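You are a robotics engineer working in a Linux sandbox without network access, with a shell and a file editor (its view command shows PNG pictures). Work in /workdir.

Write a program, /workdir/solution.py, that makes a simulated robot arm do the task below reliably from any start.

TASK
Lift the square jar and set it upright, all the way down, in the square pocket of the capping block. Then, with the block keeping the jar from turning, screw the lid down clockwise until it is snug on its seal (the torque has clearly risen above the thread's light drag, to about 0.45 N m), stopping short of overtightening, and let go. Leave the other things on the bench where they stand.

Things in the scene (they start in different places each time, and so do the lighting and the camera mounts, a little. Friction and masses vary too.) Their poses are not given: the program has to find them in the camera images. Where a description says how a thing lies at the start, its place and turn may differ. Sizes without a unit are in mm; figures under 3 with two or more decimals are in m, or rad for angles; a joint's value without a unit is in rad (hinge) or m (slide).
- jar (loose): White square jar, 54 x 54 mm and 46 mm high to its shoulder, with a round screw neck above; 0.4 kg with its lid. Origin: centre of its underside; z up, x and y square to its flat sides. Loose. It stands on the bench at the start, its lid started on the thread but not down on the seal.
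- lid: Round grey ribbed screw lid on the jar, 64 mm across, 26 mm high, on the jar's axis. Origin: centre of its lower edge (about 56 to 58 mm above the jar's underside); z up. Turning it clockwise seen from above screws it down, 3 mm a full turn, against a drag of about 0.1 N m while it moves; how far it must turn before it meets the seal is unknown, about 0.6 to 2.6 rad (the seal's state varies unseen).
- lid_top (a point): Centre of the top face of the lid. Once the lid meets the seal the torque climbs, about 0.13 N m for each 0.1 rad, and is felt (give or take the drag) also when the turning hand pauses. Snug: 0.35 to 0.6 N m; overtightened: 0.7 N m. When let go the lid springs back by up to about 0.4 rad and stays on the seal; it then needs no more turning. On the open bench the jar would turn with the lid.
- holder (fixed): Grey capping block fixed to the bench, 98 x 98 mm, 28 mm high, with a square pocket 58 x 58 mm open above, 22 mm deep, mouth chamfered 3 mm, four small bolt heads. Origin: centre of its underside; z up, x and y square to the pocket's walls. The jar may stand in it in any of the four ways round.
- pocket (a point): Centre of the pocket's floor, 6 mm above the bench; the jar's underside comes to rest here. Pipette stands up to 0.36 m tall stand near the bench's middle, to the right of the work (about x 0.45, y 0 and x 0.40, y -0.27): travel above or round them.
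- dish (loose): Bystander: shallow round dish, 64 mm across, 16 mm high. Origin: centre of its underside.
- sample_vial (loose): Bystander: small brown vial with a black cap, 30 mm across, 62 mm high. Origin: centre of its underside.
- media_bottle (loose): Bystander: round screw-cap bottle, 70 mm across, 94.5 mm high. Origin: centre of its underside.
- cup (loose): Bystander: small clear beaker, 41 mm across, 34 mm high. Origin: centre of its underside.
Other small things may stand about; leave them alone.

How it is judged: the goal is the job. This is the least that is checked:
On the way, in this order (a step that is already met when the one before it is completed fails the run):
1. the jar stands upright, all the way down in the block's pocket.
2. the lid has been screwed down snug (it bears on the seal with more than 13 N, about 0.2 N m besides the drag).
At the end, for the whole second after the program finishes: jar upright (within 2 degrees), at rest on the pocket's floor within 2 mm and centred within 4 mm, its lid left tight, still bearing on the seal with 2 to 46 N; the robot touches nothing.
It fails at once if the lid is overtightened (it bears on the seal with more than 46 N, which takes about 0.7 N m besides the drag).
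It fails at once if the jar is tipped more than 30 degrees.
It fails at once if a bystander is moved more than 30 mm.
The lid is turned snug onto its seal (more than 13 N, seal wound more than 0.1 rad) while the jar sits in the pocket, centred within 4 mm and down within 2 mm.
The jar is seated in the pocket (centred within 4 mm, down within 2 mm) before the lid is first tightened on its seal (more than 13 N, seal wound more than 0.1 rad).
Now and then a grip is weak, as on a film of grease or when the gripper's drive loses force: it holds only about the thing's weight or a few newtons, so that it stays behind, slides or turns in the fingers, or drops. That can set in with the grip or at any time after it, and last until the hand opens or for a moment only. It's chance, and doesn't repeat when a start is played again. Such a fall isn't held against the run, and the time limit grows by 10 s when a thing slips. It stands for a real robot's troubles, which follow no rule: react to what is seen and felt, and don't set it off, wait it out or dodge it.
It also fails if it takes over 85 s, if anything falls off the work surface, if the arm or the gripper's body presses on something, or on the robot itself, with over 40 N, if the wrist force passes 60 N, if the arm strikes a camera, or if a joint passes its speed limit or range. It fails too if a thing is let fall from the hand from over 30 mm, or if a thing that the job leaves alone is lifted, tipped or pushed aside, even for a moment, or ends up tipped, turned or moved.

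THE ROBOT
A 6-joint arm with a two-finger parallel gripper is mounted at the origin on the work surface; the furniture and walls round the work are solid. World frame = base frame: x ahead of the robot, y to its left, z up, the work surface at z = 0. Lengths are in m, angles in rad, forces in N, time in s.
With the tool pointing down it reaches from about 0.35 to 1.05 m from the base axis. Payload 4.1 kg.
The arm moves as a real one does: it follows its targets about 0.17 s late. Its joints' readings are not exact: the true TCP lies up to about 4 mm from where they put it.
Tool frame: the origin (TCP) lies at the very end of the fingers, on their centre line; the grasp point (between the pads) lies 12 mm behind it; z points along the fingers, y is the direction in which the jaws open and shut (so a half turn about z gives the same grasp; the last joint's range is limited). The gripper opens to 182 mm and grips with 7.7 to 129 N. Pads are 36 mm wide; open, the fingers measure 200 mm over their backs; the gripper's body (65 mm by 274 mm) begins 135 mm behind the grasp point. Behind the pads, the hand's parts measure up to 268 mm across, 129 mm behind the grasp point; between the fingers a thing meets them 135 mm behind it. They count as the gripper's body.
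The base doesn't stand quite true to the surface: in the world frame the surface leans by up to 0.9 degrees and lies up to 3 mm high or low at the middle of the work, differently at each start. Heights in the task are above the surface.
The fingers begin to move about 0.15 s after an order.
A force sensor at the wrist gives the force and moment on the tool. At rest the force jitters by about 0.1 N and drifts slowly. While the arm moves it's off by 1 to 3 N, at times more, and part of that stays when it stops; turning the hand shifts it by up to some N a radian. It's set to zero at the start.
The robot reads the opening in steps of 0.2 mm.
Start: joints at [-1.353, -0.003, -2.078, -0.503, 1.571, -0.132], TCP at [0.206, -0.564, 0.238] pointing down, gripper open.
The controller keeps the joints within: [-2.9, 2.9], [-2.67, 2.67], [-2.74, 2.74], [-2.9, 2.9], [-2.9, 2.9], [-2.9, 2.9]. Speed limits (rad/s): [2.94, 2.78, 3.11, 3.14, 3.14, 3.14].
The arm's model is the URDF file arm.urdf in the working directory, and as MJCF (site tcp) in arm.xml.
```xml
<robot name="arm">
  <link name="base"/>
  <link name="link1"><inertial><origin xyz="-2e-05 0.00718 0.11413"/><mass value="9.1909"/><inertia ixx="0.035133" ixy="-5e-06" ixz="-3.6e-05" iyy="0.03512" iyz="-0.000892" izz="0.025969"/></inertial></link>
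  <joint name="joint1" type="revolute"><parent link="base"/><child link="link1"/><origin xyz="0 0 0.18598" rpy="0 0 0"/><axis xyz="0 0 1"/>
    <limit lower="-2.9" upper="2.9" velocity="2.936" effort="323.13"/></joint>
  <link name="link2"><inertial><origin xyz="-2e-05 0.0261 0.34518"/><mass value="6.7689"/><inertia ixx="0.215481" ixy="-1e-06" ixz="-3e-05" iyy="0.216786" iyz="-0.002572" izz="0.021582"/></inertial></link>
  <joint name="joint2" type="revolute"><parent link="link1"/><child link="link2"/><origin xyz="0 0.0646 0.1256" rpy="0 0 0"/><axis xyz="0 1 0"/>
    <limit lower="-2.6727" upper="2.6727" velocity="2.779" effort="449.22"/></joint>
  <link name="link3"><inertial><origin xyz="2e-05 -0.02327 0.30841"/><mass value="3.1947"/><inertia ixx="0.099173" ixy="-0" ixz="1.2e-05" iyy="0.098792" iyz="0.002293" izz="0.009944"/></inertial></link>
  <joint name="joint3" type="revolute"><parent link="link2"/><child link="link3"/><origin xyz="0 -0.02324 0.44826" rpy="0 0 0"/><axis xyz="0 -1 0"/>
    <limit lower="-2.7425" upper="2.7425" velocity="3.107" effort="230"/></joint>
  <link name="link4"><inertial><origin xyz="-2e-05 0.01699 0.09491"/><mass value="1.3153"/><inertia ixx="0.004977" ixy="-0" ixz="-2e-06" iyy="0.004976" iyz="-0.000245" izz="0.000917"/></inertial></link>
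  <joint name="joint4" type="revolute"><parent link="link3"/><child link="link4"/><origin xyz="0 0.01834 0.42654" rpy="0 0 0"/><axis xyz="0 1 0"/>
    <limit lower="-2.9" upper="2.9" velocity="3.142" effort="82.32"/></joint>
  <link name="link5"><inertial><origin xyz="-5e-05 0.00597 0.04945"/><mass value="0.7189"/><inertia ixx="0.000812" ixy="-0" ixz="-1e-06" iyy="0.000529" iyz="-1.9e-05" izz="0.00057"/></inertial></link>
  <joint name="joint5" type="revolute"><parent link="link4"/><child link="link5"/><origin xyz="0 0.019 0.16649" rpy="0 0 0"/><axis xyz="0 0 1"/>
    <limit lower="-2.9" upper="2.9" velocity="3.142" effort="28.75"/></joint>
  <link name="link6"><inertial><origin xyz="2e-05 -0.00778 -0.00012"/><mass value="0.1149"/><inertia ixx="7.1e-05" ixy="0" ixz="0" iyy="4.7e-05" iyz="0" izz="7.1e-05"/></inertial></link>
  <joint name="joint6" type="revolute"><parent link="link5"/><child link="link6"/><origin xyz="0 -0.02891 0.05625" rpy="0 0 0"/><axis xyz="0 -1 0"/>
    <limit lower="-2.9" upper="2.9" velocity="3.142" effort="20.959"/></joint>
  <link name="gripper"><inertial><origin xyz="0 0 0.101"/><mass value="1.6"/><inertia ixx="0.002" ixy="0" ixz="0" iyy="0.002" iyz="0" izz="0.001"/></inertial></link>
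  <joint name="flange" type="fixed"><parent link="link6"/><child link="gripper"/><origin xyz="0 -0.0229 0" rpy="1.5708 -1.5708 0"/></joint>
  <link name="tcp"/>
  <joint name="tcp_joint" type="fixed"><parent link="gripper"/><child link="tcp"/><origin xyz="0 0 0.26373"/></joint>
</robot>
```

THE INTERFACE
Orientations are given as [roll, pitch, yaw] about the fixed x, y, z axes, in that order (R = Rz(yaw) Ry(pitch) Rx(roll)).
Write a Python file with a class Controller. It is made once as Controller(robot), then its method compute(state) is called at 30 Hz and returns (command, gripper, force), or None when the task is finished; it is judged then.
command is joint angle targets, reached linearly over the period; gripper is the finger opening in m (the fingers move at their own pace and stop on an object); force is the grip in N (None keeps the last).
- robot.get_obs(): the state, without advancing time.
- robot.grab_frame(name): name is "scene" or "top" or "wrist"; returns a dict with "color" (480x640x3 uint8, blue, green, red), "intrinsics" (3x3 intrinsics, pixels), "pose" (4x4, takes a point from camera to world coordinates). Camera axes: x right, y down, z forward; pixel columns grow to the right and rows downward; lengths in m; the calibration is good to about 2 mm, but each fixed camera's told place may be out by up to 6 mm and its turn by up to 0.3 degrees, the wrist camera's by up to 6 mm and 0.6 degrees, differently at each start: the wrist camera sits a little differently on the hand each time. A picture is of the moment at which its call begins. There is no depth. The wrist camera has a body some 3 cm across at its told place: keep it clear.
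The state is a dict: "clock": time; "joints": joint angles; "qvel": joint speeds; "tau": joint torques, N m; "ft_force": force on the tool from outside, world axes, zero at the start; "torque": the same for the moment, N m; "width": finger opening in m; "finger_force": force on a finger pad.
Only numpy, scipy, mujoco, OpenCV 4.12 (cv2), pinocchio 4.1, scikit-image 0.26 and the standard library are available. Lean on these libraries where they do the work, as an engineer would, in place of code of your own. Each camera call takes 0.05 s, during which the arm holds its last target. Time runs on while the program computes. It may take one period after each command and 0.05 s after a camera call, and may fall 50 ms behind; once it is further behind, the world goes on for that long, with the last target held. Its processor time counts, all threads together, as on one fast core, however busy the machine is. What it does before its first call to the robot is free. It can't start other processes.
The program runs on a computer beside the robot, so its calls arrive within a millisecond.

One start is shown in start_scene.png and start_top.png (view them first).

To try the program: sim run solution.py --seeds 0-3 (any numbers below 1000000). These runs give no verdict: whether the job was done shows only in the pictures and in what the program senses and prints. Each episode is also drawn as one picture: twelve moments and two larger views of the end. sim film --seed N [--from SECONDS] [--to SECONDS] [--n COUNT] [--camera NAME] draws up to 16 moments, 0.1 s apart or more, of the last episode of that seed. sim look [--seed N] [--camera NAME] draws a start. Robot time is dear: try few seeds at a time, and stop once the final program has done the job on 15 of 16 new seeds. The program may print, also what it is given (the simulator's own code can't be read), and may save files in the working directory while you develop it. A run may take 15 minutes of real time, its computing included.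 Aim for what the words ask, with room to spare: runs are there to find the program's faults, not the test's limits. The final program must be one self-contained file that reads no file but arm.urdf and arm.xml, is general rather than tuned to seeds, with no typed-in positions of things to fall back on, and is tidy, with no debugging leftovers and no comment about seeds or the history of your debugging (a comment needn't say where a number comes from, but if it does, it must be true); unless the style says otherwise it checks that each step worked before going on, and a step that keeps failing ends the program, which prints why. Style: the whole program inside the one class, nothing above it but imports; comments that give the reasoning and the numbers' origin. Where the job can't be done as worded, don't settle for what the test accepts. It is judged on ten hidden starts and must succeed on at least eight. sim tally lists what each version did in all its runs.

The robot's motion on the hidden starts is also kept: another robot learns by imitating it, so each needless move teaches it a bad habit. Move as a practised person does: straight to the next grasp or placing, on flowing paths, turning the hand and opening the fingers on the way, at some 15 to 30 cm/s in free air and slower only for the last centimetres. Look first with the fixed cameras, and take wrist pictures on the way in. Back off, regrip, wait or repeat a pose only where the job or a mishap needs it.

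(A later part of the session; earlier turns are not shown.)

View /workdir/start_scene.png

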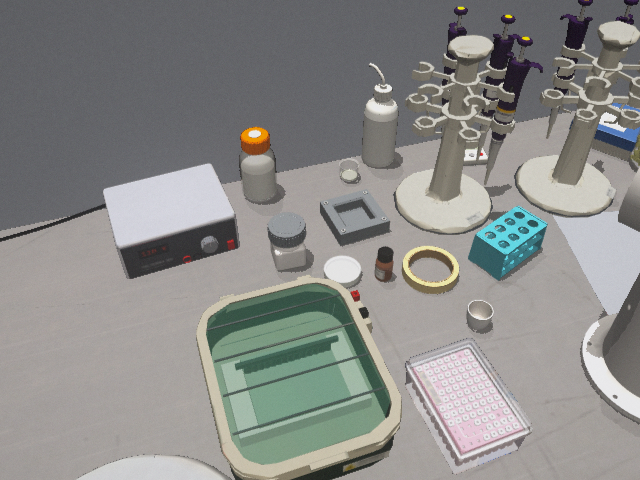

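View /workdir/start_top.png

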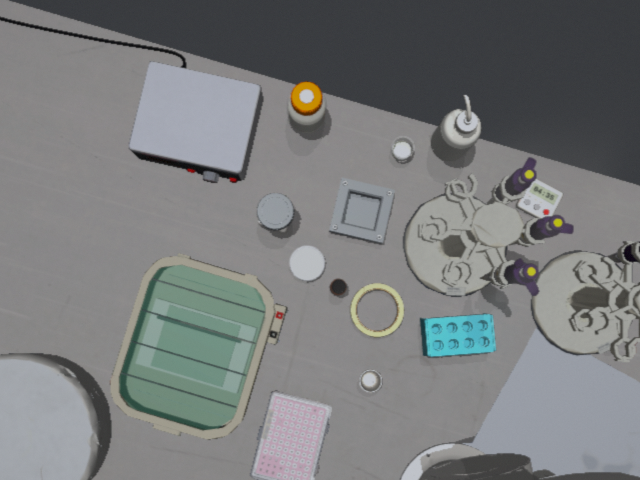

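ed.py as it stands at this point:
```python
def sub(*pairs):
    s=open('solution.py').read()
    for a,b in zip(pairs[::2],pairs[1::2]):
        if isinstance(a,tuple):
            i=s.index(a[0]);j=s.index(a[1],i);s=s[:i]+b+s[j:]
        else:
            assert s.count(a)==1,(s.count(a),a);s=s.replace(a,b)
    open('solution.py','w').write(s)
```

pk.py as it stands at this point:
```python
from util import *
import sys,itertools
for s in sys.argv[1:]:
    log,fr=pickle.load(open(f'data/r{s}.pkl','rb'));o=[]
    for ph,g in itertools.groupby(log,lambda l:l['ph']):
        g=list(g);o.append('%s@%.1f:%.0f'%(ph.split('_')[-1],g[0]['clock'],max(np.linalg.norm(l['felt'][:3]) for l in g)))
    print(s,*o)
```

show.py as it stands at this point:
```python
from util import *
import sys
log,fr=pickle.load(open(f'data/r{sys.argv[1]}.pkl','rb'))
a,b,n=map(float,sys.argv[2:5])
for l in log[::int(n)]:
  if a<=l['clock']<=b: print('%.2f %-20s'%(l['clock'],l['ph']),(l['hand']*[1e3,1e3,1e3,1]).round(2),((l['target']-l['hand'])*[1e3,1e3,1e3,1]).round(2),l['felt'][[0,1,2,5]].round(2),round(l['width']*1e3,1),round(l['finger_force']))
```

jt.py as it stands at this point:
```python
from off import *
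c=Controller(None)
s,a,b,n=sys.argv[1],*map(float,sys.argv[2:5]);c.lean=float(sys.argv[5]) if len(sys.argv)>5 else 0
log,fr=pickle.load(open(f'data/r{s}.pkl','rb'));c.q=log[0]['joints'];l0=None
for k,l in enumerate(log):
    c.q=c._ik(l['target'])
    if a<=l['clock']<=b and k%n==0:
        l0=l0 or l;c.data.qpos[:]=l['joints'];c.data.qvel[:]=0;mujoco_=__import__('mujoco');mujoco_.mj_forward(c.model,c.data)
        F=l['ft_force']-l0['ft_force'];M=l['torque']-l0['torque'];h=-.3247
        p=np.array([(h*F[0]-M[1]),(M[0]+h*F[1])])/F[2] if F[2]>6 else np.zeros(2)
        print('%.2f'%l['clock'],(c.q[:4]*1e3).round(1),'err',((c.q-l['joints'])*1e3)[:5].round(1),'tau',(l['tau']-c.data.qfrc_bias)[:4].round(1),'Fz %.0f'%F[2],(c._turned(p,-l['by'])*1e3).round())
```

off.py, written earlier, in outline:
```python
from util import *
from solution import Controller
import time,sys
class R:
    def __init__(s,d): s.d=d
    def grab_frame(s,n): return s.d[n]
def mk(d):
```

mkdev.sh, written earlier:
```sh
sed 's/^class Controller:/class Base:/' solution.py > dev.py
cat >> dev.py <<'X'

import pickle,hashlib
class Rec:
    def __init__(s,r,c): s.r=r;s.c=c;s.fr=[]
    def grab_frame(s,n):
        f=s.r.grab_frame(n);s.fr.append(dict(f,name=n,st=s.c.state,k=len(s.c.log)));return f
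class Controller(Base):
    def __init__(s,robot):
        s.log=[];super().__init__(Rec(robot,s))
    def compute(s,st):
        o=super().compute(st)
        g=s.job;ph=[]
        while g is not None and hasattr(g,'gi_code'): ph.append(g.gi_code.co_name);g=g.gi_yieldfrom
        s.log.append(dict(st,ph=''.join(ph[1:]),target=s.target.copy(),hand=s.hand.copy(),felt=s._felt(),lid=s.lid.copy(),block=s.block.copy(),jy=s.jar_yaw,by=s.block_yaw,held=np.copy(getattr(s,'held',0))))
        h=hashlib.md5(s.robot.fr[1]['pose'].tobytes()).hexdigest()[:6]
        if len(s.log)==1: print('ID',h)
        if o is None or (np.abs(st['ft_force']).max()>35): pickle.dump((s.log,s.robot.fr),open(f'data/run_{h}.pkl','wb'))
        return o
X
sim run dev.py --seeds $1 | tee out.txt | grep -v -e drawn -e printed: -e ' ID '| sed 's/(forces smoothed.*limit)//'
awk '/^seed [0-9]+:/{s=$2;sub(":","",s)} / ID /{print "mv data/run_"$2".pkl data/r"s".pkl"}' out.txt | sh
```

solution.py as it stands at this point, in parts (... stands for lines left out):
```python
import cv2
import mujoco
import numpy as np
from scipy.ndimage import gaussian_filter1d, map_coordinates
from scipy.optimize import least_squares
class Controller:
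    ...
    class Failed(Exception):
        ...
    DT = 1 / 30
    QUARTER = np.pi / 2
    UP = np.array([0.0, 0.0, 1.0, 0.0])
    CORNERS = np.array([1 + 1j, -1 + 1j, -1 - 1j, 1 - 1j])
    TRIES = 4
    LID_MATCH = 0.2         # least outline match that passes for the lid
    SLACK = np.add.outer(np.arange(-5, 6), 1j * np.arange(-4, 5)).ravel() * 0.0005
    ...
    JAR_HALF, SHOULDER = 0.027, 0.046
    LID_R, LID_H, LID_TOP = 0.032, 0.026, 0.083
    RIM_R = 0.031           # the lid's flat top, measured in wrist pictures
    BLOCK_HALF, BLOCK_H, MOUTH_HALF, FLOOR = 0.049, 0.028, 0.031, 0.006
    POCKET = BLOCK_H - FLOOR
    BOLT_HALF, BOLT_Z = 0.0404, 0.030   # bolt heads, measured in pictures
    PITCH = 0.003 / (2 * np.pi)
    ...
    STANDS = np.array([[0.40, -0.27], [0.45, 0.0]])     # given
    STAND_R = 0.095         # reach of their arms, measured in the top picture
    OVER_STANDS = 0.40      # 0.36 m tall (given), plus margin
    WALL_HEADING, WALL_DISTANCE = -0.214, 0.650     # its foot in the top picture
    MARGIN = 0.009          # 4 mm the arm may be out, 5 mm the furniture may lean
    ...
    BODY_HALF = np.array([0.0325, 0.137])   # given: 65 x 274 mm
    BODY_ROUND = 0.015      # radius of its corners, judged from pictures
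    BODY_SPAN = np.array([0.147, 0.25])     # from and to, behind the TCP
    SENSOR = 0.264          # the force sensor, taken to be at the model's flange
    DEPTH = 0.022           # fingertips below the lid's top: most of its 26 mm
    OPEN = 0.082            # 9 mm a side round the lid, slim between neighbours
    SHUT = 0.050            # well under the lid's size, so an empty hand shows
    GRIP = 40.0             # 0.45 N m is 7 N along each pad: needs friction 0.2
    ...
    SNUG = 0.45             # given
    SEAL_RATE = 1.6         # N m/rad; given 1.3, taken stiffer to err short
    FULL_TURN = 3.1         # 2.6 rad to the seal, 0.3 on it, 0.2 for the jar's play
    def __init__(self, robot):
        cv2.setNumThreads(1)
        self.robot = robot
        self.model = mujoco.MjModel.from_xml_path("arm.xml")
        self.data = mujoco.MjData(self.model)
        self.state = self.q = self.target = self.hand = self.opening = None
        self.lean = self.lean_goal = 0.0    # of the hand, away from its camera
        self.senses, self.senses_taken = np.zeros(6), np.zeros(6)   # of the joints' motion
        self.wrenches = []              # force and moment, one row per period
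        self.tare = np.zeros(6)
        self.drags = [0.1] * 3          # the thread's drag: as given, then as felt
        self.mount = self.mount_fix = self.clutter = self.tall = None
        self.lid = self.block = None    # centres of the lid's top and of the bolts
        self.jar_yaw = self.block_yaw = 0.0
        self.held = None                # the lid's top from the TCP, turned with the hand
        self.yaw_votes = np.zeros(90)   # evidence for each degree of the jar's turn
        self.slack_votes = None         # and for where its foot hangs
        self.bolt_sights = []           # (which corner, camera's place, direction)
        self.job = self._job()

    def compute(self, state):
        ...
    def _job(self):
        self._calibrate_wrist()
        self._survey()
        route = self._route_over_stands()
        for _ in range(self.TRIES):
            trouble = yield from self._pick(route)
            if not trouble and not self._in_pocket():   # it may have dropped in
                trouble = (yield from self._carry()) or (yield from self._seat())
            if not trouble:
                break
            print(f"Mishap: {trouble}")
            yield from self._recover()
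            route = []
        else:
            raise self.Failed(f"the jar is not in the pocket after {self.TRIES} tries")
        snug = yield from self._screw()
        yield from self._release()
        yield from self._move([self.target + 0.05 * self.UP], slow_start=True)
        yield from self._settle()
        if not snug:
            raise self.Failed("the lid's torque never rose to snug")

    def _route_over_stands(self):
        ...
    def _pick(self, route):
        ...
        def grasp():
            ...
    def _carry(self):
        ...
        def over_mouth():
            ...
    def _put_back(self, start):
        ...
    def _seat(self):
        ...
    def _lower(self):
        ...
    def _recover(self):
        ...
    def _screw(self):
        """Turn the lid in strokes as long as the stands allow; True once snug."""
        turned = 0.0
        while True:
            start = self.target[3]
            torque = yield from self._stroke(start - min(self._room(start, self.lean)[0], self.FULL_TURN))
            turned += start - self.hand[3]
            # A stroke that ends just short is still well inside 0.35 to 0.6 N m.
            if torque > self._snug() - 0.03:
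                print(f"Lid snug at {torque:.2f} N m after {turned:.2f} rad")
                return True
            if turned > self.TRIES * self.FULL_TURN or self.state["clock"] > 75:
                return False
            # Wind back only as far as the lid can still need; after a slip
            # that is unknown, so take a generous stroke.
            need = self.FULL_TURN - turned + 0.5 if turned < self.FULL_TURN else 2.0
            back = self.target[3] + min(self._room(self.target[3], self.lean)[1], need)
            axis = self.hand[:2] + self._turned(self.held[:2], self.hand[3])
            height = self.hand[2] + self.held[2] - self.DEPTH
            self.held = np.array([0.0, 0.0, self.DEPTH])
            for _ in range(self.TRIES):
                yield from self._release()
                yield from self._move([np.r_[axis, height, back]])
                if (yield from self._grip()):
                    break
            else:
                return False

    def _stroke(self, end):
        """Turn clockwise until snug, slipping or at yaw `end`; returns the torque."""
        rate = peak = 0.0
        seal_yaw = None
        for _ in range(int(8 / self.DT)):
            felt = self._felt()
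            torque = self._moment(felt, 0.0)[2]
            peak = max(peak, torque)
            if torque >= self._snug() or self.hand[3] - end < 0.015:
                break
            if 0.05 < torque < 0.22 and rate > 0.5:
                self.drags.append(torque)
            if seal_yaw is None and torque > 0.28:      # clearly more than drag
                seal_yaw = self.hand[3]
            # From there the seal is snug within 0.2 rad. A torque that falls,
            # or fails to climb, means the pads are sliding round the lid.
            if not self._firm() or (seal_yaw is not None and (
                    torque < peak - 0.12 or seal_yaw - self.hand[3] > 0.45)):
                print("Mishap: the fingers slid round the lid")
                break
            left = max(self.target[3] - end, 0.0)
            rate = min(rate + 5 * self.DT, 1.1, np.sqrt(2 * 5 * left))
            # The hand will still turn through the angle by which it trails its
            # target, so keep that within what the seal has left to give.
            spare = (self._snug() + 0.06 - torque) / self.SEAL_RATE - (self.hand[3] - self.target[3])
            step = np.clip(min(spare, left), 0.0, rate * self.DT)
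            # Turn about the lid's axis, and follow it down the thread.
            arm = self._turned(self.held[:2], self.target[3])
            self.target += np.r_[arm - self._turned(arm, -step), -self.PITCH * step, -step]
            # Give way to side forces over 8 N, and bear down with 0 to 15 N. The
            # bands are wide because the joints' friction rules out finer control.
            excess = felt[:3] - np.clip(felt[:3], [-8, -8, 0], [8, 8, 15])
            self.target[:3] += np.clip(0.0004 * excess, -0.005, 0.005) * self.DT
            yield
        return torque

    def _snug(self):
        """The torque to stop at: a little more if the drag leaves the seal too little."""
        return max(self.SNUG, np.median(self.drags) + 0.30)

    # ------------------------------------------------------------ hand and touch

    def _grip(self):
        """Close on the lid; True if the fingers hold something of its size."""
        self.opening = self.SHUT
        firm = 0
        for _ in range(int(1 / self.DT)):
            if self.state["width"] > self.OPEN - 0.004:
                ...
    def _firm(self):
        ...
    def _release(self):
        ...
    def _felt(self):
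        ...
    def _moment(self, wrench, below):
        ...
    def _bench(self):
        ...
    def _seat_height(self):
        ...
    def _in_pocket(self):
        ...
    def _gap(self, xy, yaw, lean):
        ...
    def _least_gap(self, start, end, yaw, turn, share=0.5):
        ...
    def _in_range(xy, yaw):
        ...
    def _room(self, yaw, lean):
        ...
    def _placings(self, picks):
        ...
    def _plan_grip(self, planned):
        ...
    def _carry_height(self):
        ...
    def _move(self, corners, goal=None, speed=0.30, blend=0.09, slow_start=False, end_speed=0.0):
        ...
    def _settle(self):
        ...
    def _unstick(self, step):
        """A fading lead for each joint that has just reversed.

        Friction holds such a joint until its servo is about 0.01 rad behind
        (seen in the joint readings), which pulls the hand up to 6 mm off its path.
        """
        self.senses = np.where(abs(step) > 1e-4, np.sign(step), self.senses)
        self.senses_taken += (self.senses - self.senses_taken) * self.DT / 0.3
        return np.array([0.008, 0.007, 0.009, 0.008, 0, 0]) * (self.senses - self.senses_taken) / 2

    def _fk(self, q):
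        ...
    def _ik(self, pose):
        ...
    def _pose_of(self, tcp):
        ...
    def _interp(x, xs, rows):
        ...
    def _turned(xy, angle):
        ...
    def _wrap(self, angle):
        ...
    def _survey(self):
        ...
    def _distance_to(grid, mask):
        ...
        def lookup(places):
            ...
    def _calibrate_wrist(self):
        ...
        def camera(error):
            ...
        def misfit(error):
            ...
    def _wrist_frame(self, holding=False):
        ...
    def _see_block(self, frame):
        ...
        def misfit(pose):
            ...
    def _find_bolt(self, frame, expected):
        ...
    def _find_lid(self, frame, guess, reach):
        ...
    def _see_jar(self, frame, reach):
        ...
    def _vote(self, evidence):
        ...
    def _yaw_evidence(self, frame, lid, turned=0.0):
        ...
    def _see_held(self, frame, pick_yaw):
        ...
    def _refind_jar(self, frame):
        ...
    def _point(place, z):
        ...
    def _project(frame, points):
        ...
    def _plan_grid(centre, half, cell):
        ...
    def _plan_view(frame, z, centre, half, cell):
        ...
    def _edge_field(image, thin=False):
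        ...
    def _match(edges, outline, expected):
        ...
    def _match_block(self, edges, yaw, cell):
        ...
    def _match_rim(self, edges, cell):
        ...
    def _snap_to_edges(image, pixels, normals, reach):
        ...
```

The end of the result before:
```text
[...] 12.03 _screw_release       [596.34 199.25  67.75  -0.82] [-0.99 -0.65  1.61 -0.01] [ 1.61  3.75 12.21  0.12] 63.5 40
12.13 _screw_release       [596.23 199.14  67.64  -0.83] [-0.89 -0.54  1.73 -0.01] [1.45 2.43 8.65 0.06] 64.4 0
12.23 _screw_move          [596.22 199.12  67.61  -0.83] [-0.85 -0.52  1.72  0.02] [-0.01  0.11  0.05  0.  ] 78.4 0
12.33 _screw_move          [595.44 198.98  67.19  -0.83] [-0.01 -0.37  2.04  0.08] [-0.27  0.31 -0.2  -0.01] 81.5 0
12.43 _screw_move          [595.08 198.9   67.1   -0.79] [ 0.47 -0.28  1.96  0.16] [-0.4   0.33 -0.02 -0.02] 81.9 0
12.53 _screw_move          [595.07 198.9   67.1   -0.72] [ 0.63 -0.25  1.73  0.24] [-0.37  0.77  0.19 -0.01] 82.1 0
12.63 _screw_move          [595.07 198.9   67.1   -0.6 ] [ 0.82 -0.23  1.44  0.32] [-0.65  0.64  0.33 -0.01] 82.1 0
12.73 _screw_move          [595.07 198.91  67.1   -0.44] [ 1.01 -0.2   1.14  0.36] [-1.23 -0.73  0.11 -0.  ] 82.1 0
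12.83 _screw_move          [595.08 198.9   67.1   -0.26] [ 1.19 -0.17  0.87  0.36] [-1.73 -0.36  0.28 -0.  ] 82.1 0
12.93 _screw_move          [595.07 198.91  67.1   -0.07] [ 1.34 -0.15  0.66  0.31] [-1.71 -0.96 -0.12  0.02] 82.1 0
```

```bash
cd /workdir; python3 - <<'E'
from ed import sub
sub("        self.drags = [0.1] * 3          # the thread's drag: as given, then as felt\n","        self.screwing = False\n",
'''            if 0.05 < torque < 0.22 and rate > 0.5:
                self.drags.append(torque)
''',"",
("\n    def _snug(self)","\n    # ------------------------------------------------------------ hand and"),"",
"torque > self._snug() - 0.03","torque > self.SNUG - 0.03","torque >= self._snug()","torque >= self.SNUG","(self._snug() + 0.06","(self.SNUG + 0.06",
'''        snug = yield from self._screw()
        yield from self._release()
''','''        self.screwing = True
        snug = yield from self._screw()
        yield from self._release()
        self.screwing = False
''',
'''off its path.
        """
''','''off its path.
        Against the pocket's floor the lead would only become force, so none is given.
        """
        if self.screwing:
            return np.zeros(6)
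''',"[-8, -8, 0], [8, 8, 15]","[-8, -8, 2], [8, 8, 15]","with 0 to 15 N","with 2 to 15 N")
E
bash mkdev.sh 28,31,33,34,23,10; python3 pk.py 28 31 33 34 23 10
```

```text
seed 28: ran (20.82 s, 0.26 s of it while the program computed)
  peaks : {'wrist_N': 16.58, 'joint_speed': 0.32}
    Jar seated, +0.9 mm from the expected height
    Lid snug at 0.45 N m after 1.76 rad
seed 31: ran (15.22 s, 0.26 s of it while the program computed)
  peaks : {'wrist_N': 40.44, 'joint_speed': 0.35}
    Jar seated, -1.4 mm from the expected height
    Lid snug at 0.46 N m after 2.16 rad
seed 33: stopped at 6.02 s: the arm or the gripper's body pressed on something with over 40 N (arm forearm on pipette_stand_a_c2) (6.02 s, 0.17 s of it while the program computed)
  peaks : {'wrist_N': 2.89, 'joint_speed': 0.35}
seed 34: ran (23.22 s, 0.12 s of it while the program computed)
  peaks : {'wrist_N': 13.53, 'joint_speed': 0.38}
    Jar seated, +1.3 mm from the expected height
    Lid snug at 0.45 N m after 2.36 rad
seed 23: ran (16.41 s, 0.11 s of it while the program computed)
  peaks : {'wrist_N': 16.8, 'joint_speed': 0.61}
    Jar seated, -0.2 mm from the expected height
    Lid snug at 0.45 N m after 1.87 rad
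seed 10: ran (20.12 s, 0.16 s of it while the program computed)
  peaks : {'wrist_N': 14.44, 'joint_speed': 0.47}
    Jar seated, -1.7 mm from the expected height
    Lid snug at 0.45 N m after 2.27 rad
6 run
28 pick@0.0:2 grip@5.8:2 carry@6.1:6 lower@8.5:5 stroke@10.3:17 release@11.0:4 move@11.2:2 grip@11.8:3 stroke@12.1:9 release@12.9:9 move@13.1:3 grip@13.7:2 stroke@14.0:5 release@14.7:11 move@14.9:5 grip@15.5:1 stroke@15.9:8 release@16.6:12 move@16.8:4 grip@17.4:0 stroke@17.7:8 release@18.5:8 move@18.7:3 settle@19.3:1 @19.5:1
31 pick@0.0:3 grip@6.2:2 carry@6.6:7 lower@8.5:5 stroke@10.3:41 release@12.9:16 move@13.1:6 settle@13.7:2 @13.9:2
mv: cannot stat 'data/run_cb2b15.pkl': No such file or directory
Traceback (most recent call last):
  File "/workdir/pk.py", line 4, in <module>
    log,fr=pickle.load(open(f'data/r{s}.pkl','rb'));o=[]
                       ~~~~^^^^^^^^^^^^^^^^^^^^^^^
FileNotFoundError: [Errno 2] No such file or directory: 'data/r33.pkl'
```

```bash
cd /workdir; python3 show.py 31 10 13 3; cp $(ls -t pics/film_*_33.png | head -1) a.png; sim film --seed 33 --from 5.7 --to 6.0 --n 2 --camera scene; python3 jt.py 31 5.6 6.6 3;python3 jt.py 5 5.5 6.5 3; python3 jt.py 28 9.5 10.4 3; python3 - <<'E'
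from off import *
for s in (31,5,28,34):
    log,fr=pickle.load(open(f'data/r{s}.pkl','rb'));l=[l for l in log if l['ph'] in('_carry' if s in(31,5) else '_screw_stroke',)][0];print(s,l['hand'],l['joints'])
E
```

View /workdir/a.png

```text
10.06 _seat_lower          [522.82 278.78  71.95   2.86] [-0.07 -0.01 -1.8   0.  ] [ 0.18  0.04 -4.81  0.  ] 63.5 40
10.16 _seat_lower          [522.8  278.78  70.99   2.86] [-0.04 -0.01 -1.74  0.  ] [-0.06  0.23 -4.64  0.01] 63.5 40
10.26 _screw_stroke        [523.19 278.83  70.44   2.86] [-0.43 -0.06 -0.5  -0.01] [-2.54 -2.24  2.52  0.03] 63.5 40
10.36 _screw_stroke        [523.65 278.9   70.39   2.86] [-0.88 -0.18 -0.46 -0.05] [-7.5  -8.82 15.58  0.08] 63.5 40
10.46 _screw_stroke        [523.65 278.88  70.38   2.84] [-0.88 -0.31 -0.43 -0.13] [ -8.32 -10.51  17.16   0.17] 63.5 40
10.56 _screw_stroke        [523.66 278.84  70.37   2.78] [-0.9  -0.48 -0.37 -0.18] [ -8.45 -12.15  17.47   0.19] 63.5 40
10.66 _screw_stroke        [523.71 278.69  70.37   2.69] [-0.97 -0.57 -0.34 -0.2 ] [ -8.71 -11.61  16.46   0.2 ] 63.5 40
10.76 _screw_stroke        [523.74 278.58  70.36   2.59] [-1.04 -0.68 -0.33 -0.19] [ -8.76 -11.99  16.26   0.21] 63.5 40
10.86 _screw_stroke        [523.76 278.5   70.36   2.49] [-1.11 -0.83 -0.32 -0.2 ] [ -8.87 -12.5   16.66   0.2 ] 63.5 40
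10.96 _screw_stroke        [523.79 278.43  70.36   2.39] [-1.2  -1.03 -0.31 -0.19] [ -9.16 -13.05  16.5    0.21] 63.5 40
11.06 _screw_stroke        [523.6  278.26  70.23   2.29] [-1.08 -1.15 -0.09 -0.2 ] [ -8.04 -13.48  20.46   0.2 ] 63.5 40
11.16 _screw_stroke        [523.51 278.17  70.15   2.18] [-1.03 -1.32  0.31 -0.19] [ -9.15 -13.53  25.4    0.22] 63.5 40
11.26 _screw_stroke        [523.39 278.08  70.07   2.08] [-1.05 -1.55  0.84 -0.19] [-11.1  -14.96  29.74   0.22] 63.5 40
11.36 _screw_stroke        [523.26 278.    69.98   1.99] [-1.14 -1.82  1.38 -0.19] [-12.6  -15.97  33.99   0.22] 63.5 40
11.46 _screw_stroke        [523.05 277.92  70.01   1.89] [-1.18 -2.11  1.79 -0.19] [-12.6  -15.6   32.32   0.22] 63.5 40
11.56 _screw_stroke        [522.66 277.83  70.12   1.79] [-0.88 -2.26  1.94 -0.2 ] [ -4.67 -10.92  17.77   0.2 ] 63.5 40
11.66 _screw_stroke        [522.35 277.81  70.22   1.69] [-0.63 -2.28  1.79 -0.2 ] [-0.45 -5.16  8.63  0.18] 63.5 40
11.76 _screw_stroke        [522.07 277.72  70.18   1.58] [-0.41 -2.23  1.78 -0.2 ] [-0.68 -3.6   6.6   0.19] 63.5 40
11.86 _screw_stroke        [521.89 277.68  70.1    1.48] [-0.29 -2.2   1.81 -0.2 ] [-1.63 -3.53  7.42  0.19] 63.5 40
11.96 _screw_stroke        [521.73 277.64  70.02   1.38] [-0.2  -2.18  1.84 -0.2 ] [-3.38 -3.    8.44  0.2 ] 63.5 40
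12.06 _screw_stroke        [521.57 277.6   69.94   1.28] [-0.12 -2.16  1.87 -0.2 ] [-4.48 -2.57  9.25  0.19] 63.5 40
12.16 _screw_stroke        [521.43 277.58  69.87   1.17] [-0.04 -2.13  1.9  -0.19] [-4.96 -1.98  9.95  0.21] 63.5 40
12.26 _screw_stroke        [521.3  277.56  69.79   1.08] [ 0.02 -2.11  1.92 -0.2 ] [-6.06 -1.44 10.12  0.2 ] 63.5 40
12.36 _screw_stroke        [521.21 277.52  69.73   0.98] [ 0.05 -2.07  1.95 -0.18] [-4.93 -0.57  8.86  0.23] 63.5 40
12.46 _screw_stroke        [521.1  277.52  69.66   0.88] [ 0.13 -2.06  2.   -0.13] [-5.58 -0.02  9.56  0.3 ] 63.5 40
12.56 _screw_stroke        [521.   277.52  69.6    0.81] [ 0.21 -2.05  2.04 -0.1 ] [-6.56  0.66 10.38  0.36] 63.5 40
12.66 _screw_stroke        [520.93 277.53  69.56   0.76] [ 0.26 -2.06  2.07 -0.06] [-7.43  1.66 11.46  0.41] 63.5 40
12.76 _screw_stroke        [520.9  277.54  69.54   0.73] [ 0.29 -2.07  2.08 -0.04] [-7.93  2.12 11.9   0.44] 63.5 40
12.86 _release             [520.87 277.55  69.53   0.71] [ 0.31 -2.07  2.09 -0.03] [-8.6   2.48 12.14  0.46] 63.5 40
12.96 _release             [520.84 277.55  69.51   0.69] [ 0.33 -2.07  2.11 -0.02] [-8.83  2.69 12.59  0.47] 63.5 40
picture: /workdir/pics/part_2_33.png
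5.66 [  176.4   370.4 -2075.5  -875.1] err [  1.   43.1 -20.3 -55.1  -0. ] tau [  3.1  36.7 -22.9  -6. ] Fz 0 [0. 0.]
5.76 [  175.9   383.6 -2079.3  -892.1] err [  0.5  35.1 -14.7 -43.1  -0. ] tau [  1.4  26.5 -19.2  -6.1] Fz -0 [0. 0.]
5.86 [  175.7   394.2 -2082.1  -905.5] err [  0.2  26.3  -9.3 -33.5  -0. ] tau [ -0.4  19.4 -16.8  -6.3] Fz -1 [0. 0.]
5.96 [  175.5   402.4 -2084.   -915.7] err [  0.1  19.5  -6.  -25.5  -0. ] tau [ -2.1  19.4 -17.5  -6.1] Fz -1 [0. 0.]
6.06 [  175.4   407.7 -2085.2  -922.1] err [  0.   13.7  -4.  -17.8  -0. ] tau [ -3.4  21.3 -18.2  -5.9] Fz -1 [0. 0.]
6.16 [  175.4   411.  -2085.9  -926.1] err [ -0.    8.8  -2.5 -11.5  -0. ] tau [ -4.5  19.4 -18.1  -5.9] Fz -1 [0. 0.]
6.26 [  175.4   412.1 -2086.2  -927.5] err [-0.1  4.8 -1.4 -6.3  0. ] tau [ -5.3  21.8 -18.3  -5.8] Fz -1 [0. 0.]
6.36 [  175.4   412.1 -2086.2  -927.5] err [-0.1  1.7 -0.6 -2.2  0. ] tau [ -6.   20.2 -18.1  -5.8] Fz -1 [0. 0.]
6.46 [  175.4   412.1 -2086.2  -927.5] err [-0.1  0.6 -0.2 -0.7 -0. ] tau [ -6.4  22.4 -18.4  -5.8] Fz -1 [0. 0.]
6.56 [  175.4   410.6 -2085.9  -925.7] err [-0.1 -0.9  0.1  1.4  0. ] tau [ -6.8  24.5 -18.8  -5.9] Fz 0 [0. 0.]
5.55 [  149.2   361.  -2107.7  -897.9] err [  1.8  43.1 -18.6 -52.3  -0. ] tau [  3.8  35.6 -22.1  -5.9] Fz 0 [0. 0.]
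5.65 [  149.1   373.7 -2110.9  -913.8] err [  1.6  34.2 -13.  -40.6  -0. ] tau [  4.4  24.7 -18.2  -6.1] Fz -1 [0. 0.]
5.75 [  149.    383.7 -2113.3  -926.2] err [  1.5  25.2  -8.1 -31.3  -0. ] tau [  5.2  18.9 -16.6  -6.3] Fz -0 [0. 0.]
5.85 [  148.9   391.6 -2115.   -935.9] err [  1.5  18.7  -5.3 -23.9  -0. ] tau [  6.1  19.9 -17.3  -6. ] Fz 0 [0. 0.]
5.95 [  148.9   395.7 -2115.9  -940.7] err [  1.5  12.2  -3.4 -15.6  -0. ] tau [  7.3  21.1 -18.   -5.9] Fz -0 [0. 0.]
6.05 [  148.8   399.1 -2116.5  -944.8] err [  1.4   8.2  -2.2 -10.6  -0. ] tau [  8.8  19.7 -17.8  -5.9] Fz -0 [0. 0.]
6.15 [  148.8   399.1 -2116.5  -944.8] err [ 1.4  3.6 -1.  -4.7 -0. ] tau [ 10.5  21.5 -17.9  -5.8] Fz -0 [0. 0.]
6.25 [  148.8   399.1 -2116.5  -944.8] err [ 1.4  1.2 -0.4 -1.6 -0. ] tau [ 12.6  21.  -17.9  -5.7] Fz -0 [0. 0.]
6.35 [  148.8   399.1 -2116.5  -944.8] err [ 1.4  0.5 -0.3 -0.5  0. ] tau [ 14.9  23.4 -18.3  -5.3] Fz 1 [0. 0.]
6.50 [  148.8   396.1 -2116.   -941.3] err [ 1.4 -2.5  0.4  3.2 -0. ] tau [ 18.3  24.  -18.3  -6.1] Fz 0 [0. 0.]
9.56 [  133.3   335.  -2167.8  -932. ] err [ -5.8  11.   66.  134.6  11.2] tau [-33.2  26.7 -16.8  -7.3] Fz 0 [0. 0.]
9.66 [  133.3   338.8 -2168.6  -936.6] err [ -5.8   5.4  66.9 140.2  11.1] tau [-33.6  19.4 -16.1  -7.2] Fz -1 [0. 0.]
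9.76 [  133.3   340.9 -2169.1  -939.2] err [ -5.8   0.2  67.7 145.3  11.1] tau [-34.   15.6 -15.7  -7.2] Fz -0 [0. 0.]
9.86 [  133.3   342.8 -2169.6  -941.6] err [ -5.8  -1.9  67.9 147.9  11.1] tau [-34.5  18.1 -15.9  -7.2] Fz -0 [0. 0.]
9.96 [  133.3   344.8 -2170.   -944. ] err [ -5.8  -2.1  67.8 148.9  11.1] tau [-34.9  21.6 -16.3  -7.1] Fz 0 [0. 0.]
10.06 [  133.3   346.8 -2170.4  -946.4] err [ -5.8  -2.   67.6 149.2  11.2] tau [-35.3  22.8 -16.3  -7.1] Fz 0 [0. 0.]
10.16 [  133.3   348.7 -2170.9  -948.8] err [ -5.8  -2.2  67.6 149.4  11.2] tau [-35.7  22.6 -16.3  -7.2] Fz 0 [0. 0.]
10.26 [  133.3   346.2 -2170.3  -945.7] err [ -5.8  -6.4  68.2 155.9  11.4] tau [-36.   30.6 -17.8  -5.9] Fz 13 [ 19. -35.]
10.36 [  133.3   346.2 -2170.4  -945.8] err [ -5.5  -7.1  68.2 157.5  11.3] tau [-30.3  23.5 -17.4  -4.8] Fz 19 [ 24. -39.]
31 [0.6345 0.1924 0.0659 2.85  ] [ 0.1754  0.4116 -2.086  -0.9271  1.5708 -2.6746]
5 [0.6284 0.1729 0.0637 2.8487] [ 0.1474  0.3986 -2.1163 -0.9444  1.5709 -2.7013]
28 [0.6091 0.1611 0.0723 0.314 ] [ 0.1391  0.3526 -2.2385 -1.1016  1.5594 -0.1744]
34 [0.5961 0.1641 0.0645 0.3665] [ 0.144   0.3484 -2.2386 -1.0584  1.565  -0.2223]
```

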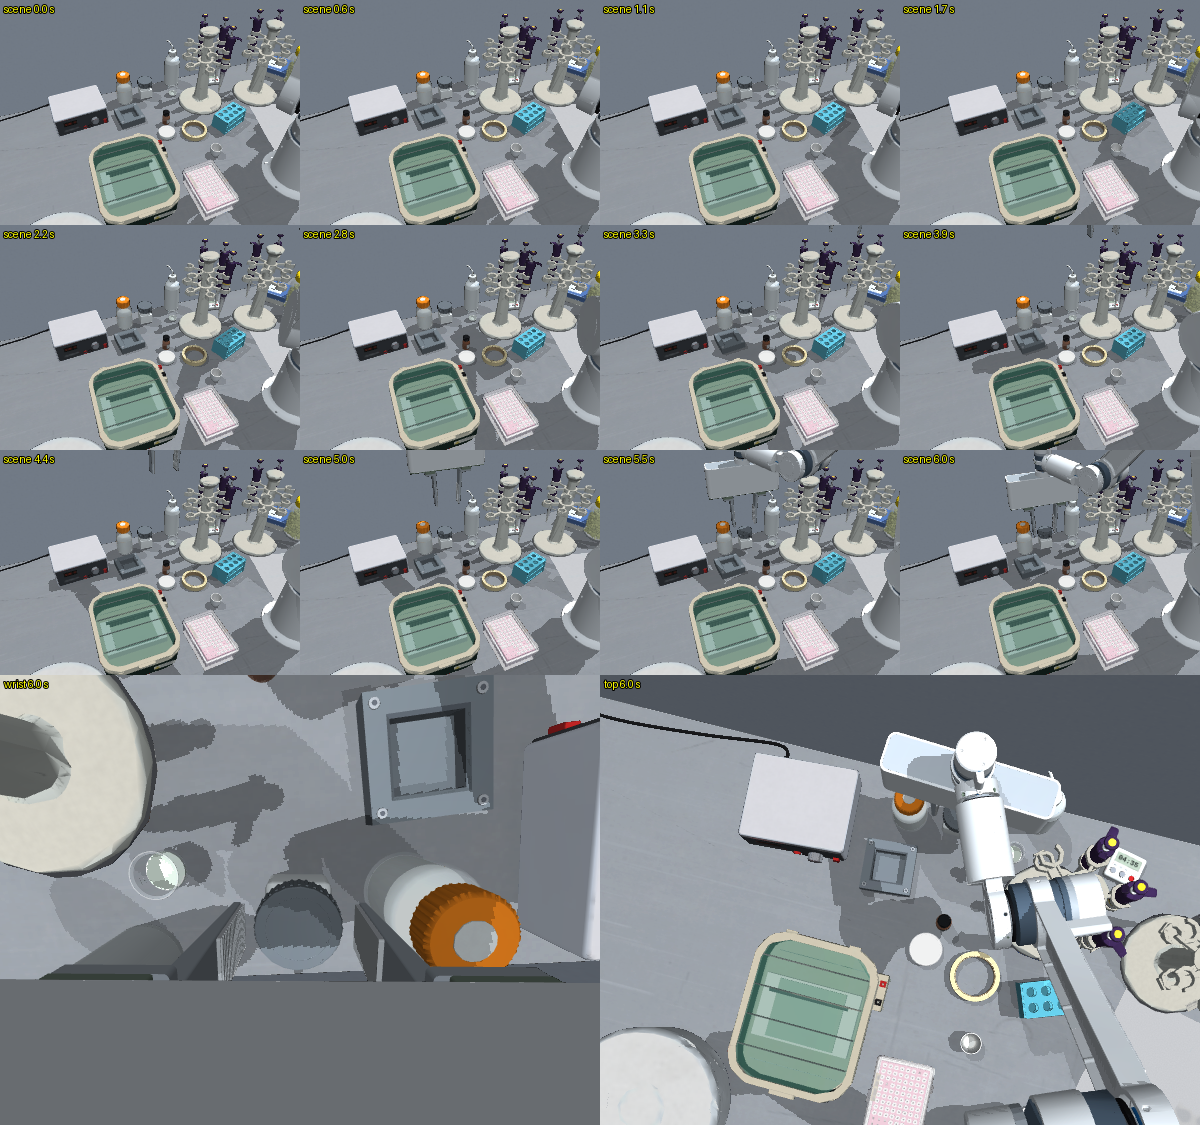

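```bash
cd /workdir; sed -i "s/^        if o is None or .*/        if o is None: pickle.dump((s.log,s.robot.fr),open(f'data\/run_{h}.pkl','wb'))\n        with open(f'data\/tick_{h}.txt','a') as f: f.write(' '.join('%.4f'%v for v in (st['clock'],*s.hand,*st['joints'],*st['tau'][:4],*st['ft_force']))+' '+s.log[-1]['ph']+chr(10))/" mkdev.sh; bash mkdev.sh 33; tail -8 data/tick_cb2b15.txt; sim film --seed 33 --from 5.9 --to 6.0 --n 2 --camera top; python3 - <<'E'
from off import *
import glob,os
p=max(glob.glob('pics/film_*_33.png'),key=os.path.getmtime);im=cv2.imread(p)[675:1125,600:1200];d=load(33);f=dict(d['top'],color=cv2.resize(im,(640,480)))
a=Controller._plan_view(f,.40,(.48,.05),.2,.0005);b=Controller._plan_view(d['top'],.35,(.48,.05),.2,.0005)
for v in(a,b):
    for k in range(0,801,100): cv2.line(v,(k,0),(k,800),(0,0,255));cv2.line(v,(0,k),(800,k),(0,0,255));cv2.putText(v,'%.2f'%(.28+k*.0005),(k,12),0,.5,(0,255,255));cv2.putText(v,'%.2f'%(-.15+k*.0005),(0,k),0,.5,(0,255,255))
cv2.imwrite('a.png',np.hstack([a,b]))
E
```

View /workdir/a.png

```text
seed 33: stopped at 5.94 s: the arm or the gripper's body pressed on something with over 40 N (arm forearm on pipette_stand_a_c2) (5.94 s, 0.09 s of it while the program computed)
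  peaks : {'wrist_N': 2.24, 'joint_speed': 0.35}
1 run
5.6917 0.6342 0.1695 0.0804 2.8209 0.1410 0.3715 -2.0976 -0.9000 1.5708 -2.6800 29.7774 -22.1782 5.9997 -12.7646 0.4682 -0.1518 -0.6293 _pick
5.7250 0.6338 0.1696 0.0775 2.8209 0.1412 0.3768 -2.0993 -0.9062 1.5708 -2.6797 29.7060 -22.3212 5.6801 -12.8213 0.4801 -0.4175 -0.1990 _pick
5.7583 0.6335 0.1697 0.0750 2.8208 0.1414 0.3816 -2.1007 -0.9119 1.5708 -2.6794 29.7225 -22.2617 5.3629 -12.6331 0.8195 -0.2077 -0.6877 _pick
5.7917 0.6333 0.1698 0.0728 2.8208 0.1416 0.3859 -2.1019 -0.9171 1.5708 -2.6792 29.6158 -21.6414 4.8891 -12.5923 0.7356 -0.2144 -0.4717 _pick
5.8250 0.6332 0.1699 0.0708 2.8207 0.1418 0.3897 -2.1030 -0.9219 1.5708 -2.6790 29.6675 -21.1335 4.5150 -12.6124 0.6659 -0.1060 -0.0204 _pick
5.8583 0.6331 0.1699 0.0691 2.8207 0.1419 0.3932 -2.1038 -0.9263 1.5708 -2.6788 29.6357 -20.5625 4.1920 -12.4795 0.4529 -0.2982 -0.1592 _pick
5.8917 0.6330 0.1700 0.0676 2.8206 0.1420 0.3964 -2.1046 -0.9302 1.5708 -2.6786 29.6977 -20.8137 3.9785 -12.3766 0.6357 -0.5775 -0.0457 _pick
5.9250 0.6330 0.1700 0.0662 2.8206 0.1421 0.3991 -2.1052 -0.9334 1.5708 -2.6785 29.6876 -21.8053 3.9105 -12.6319 0.1960 0.3003 -6.8951 _pick
picture: /workdir/pics/part_3_33.png
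mv: cannot stat 'data/run_cb2b15.pkl': No such file or directory
[ WARN:0@0.585] global loadsave.cpp:1063 imwrite_ Unsupported depth image for selected encoder is fallbacked to CV_8U.
```

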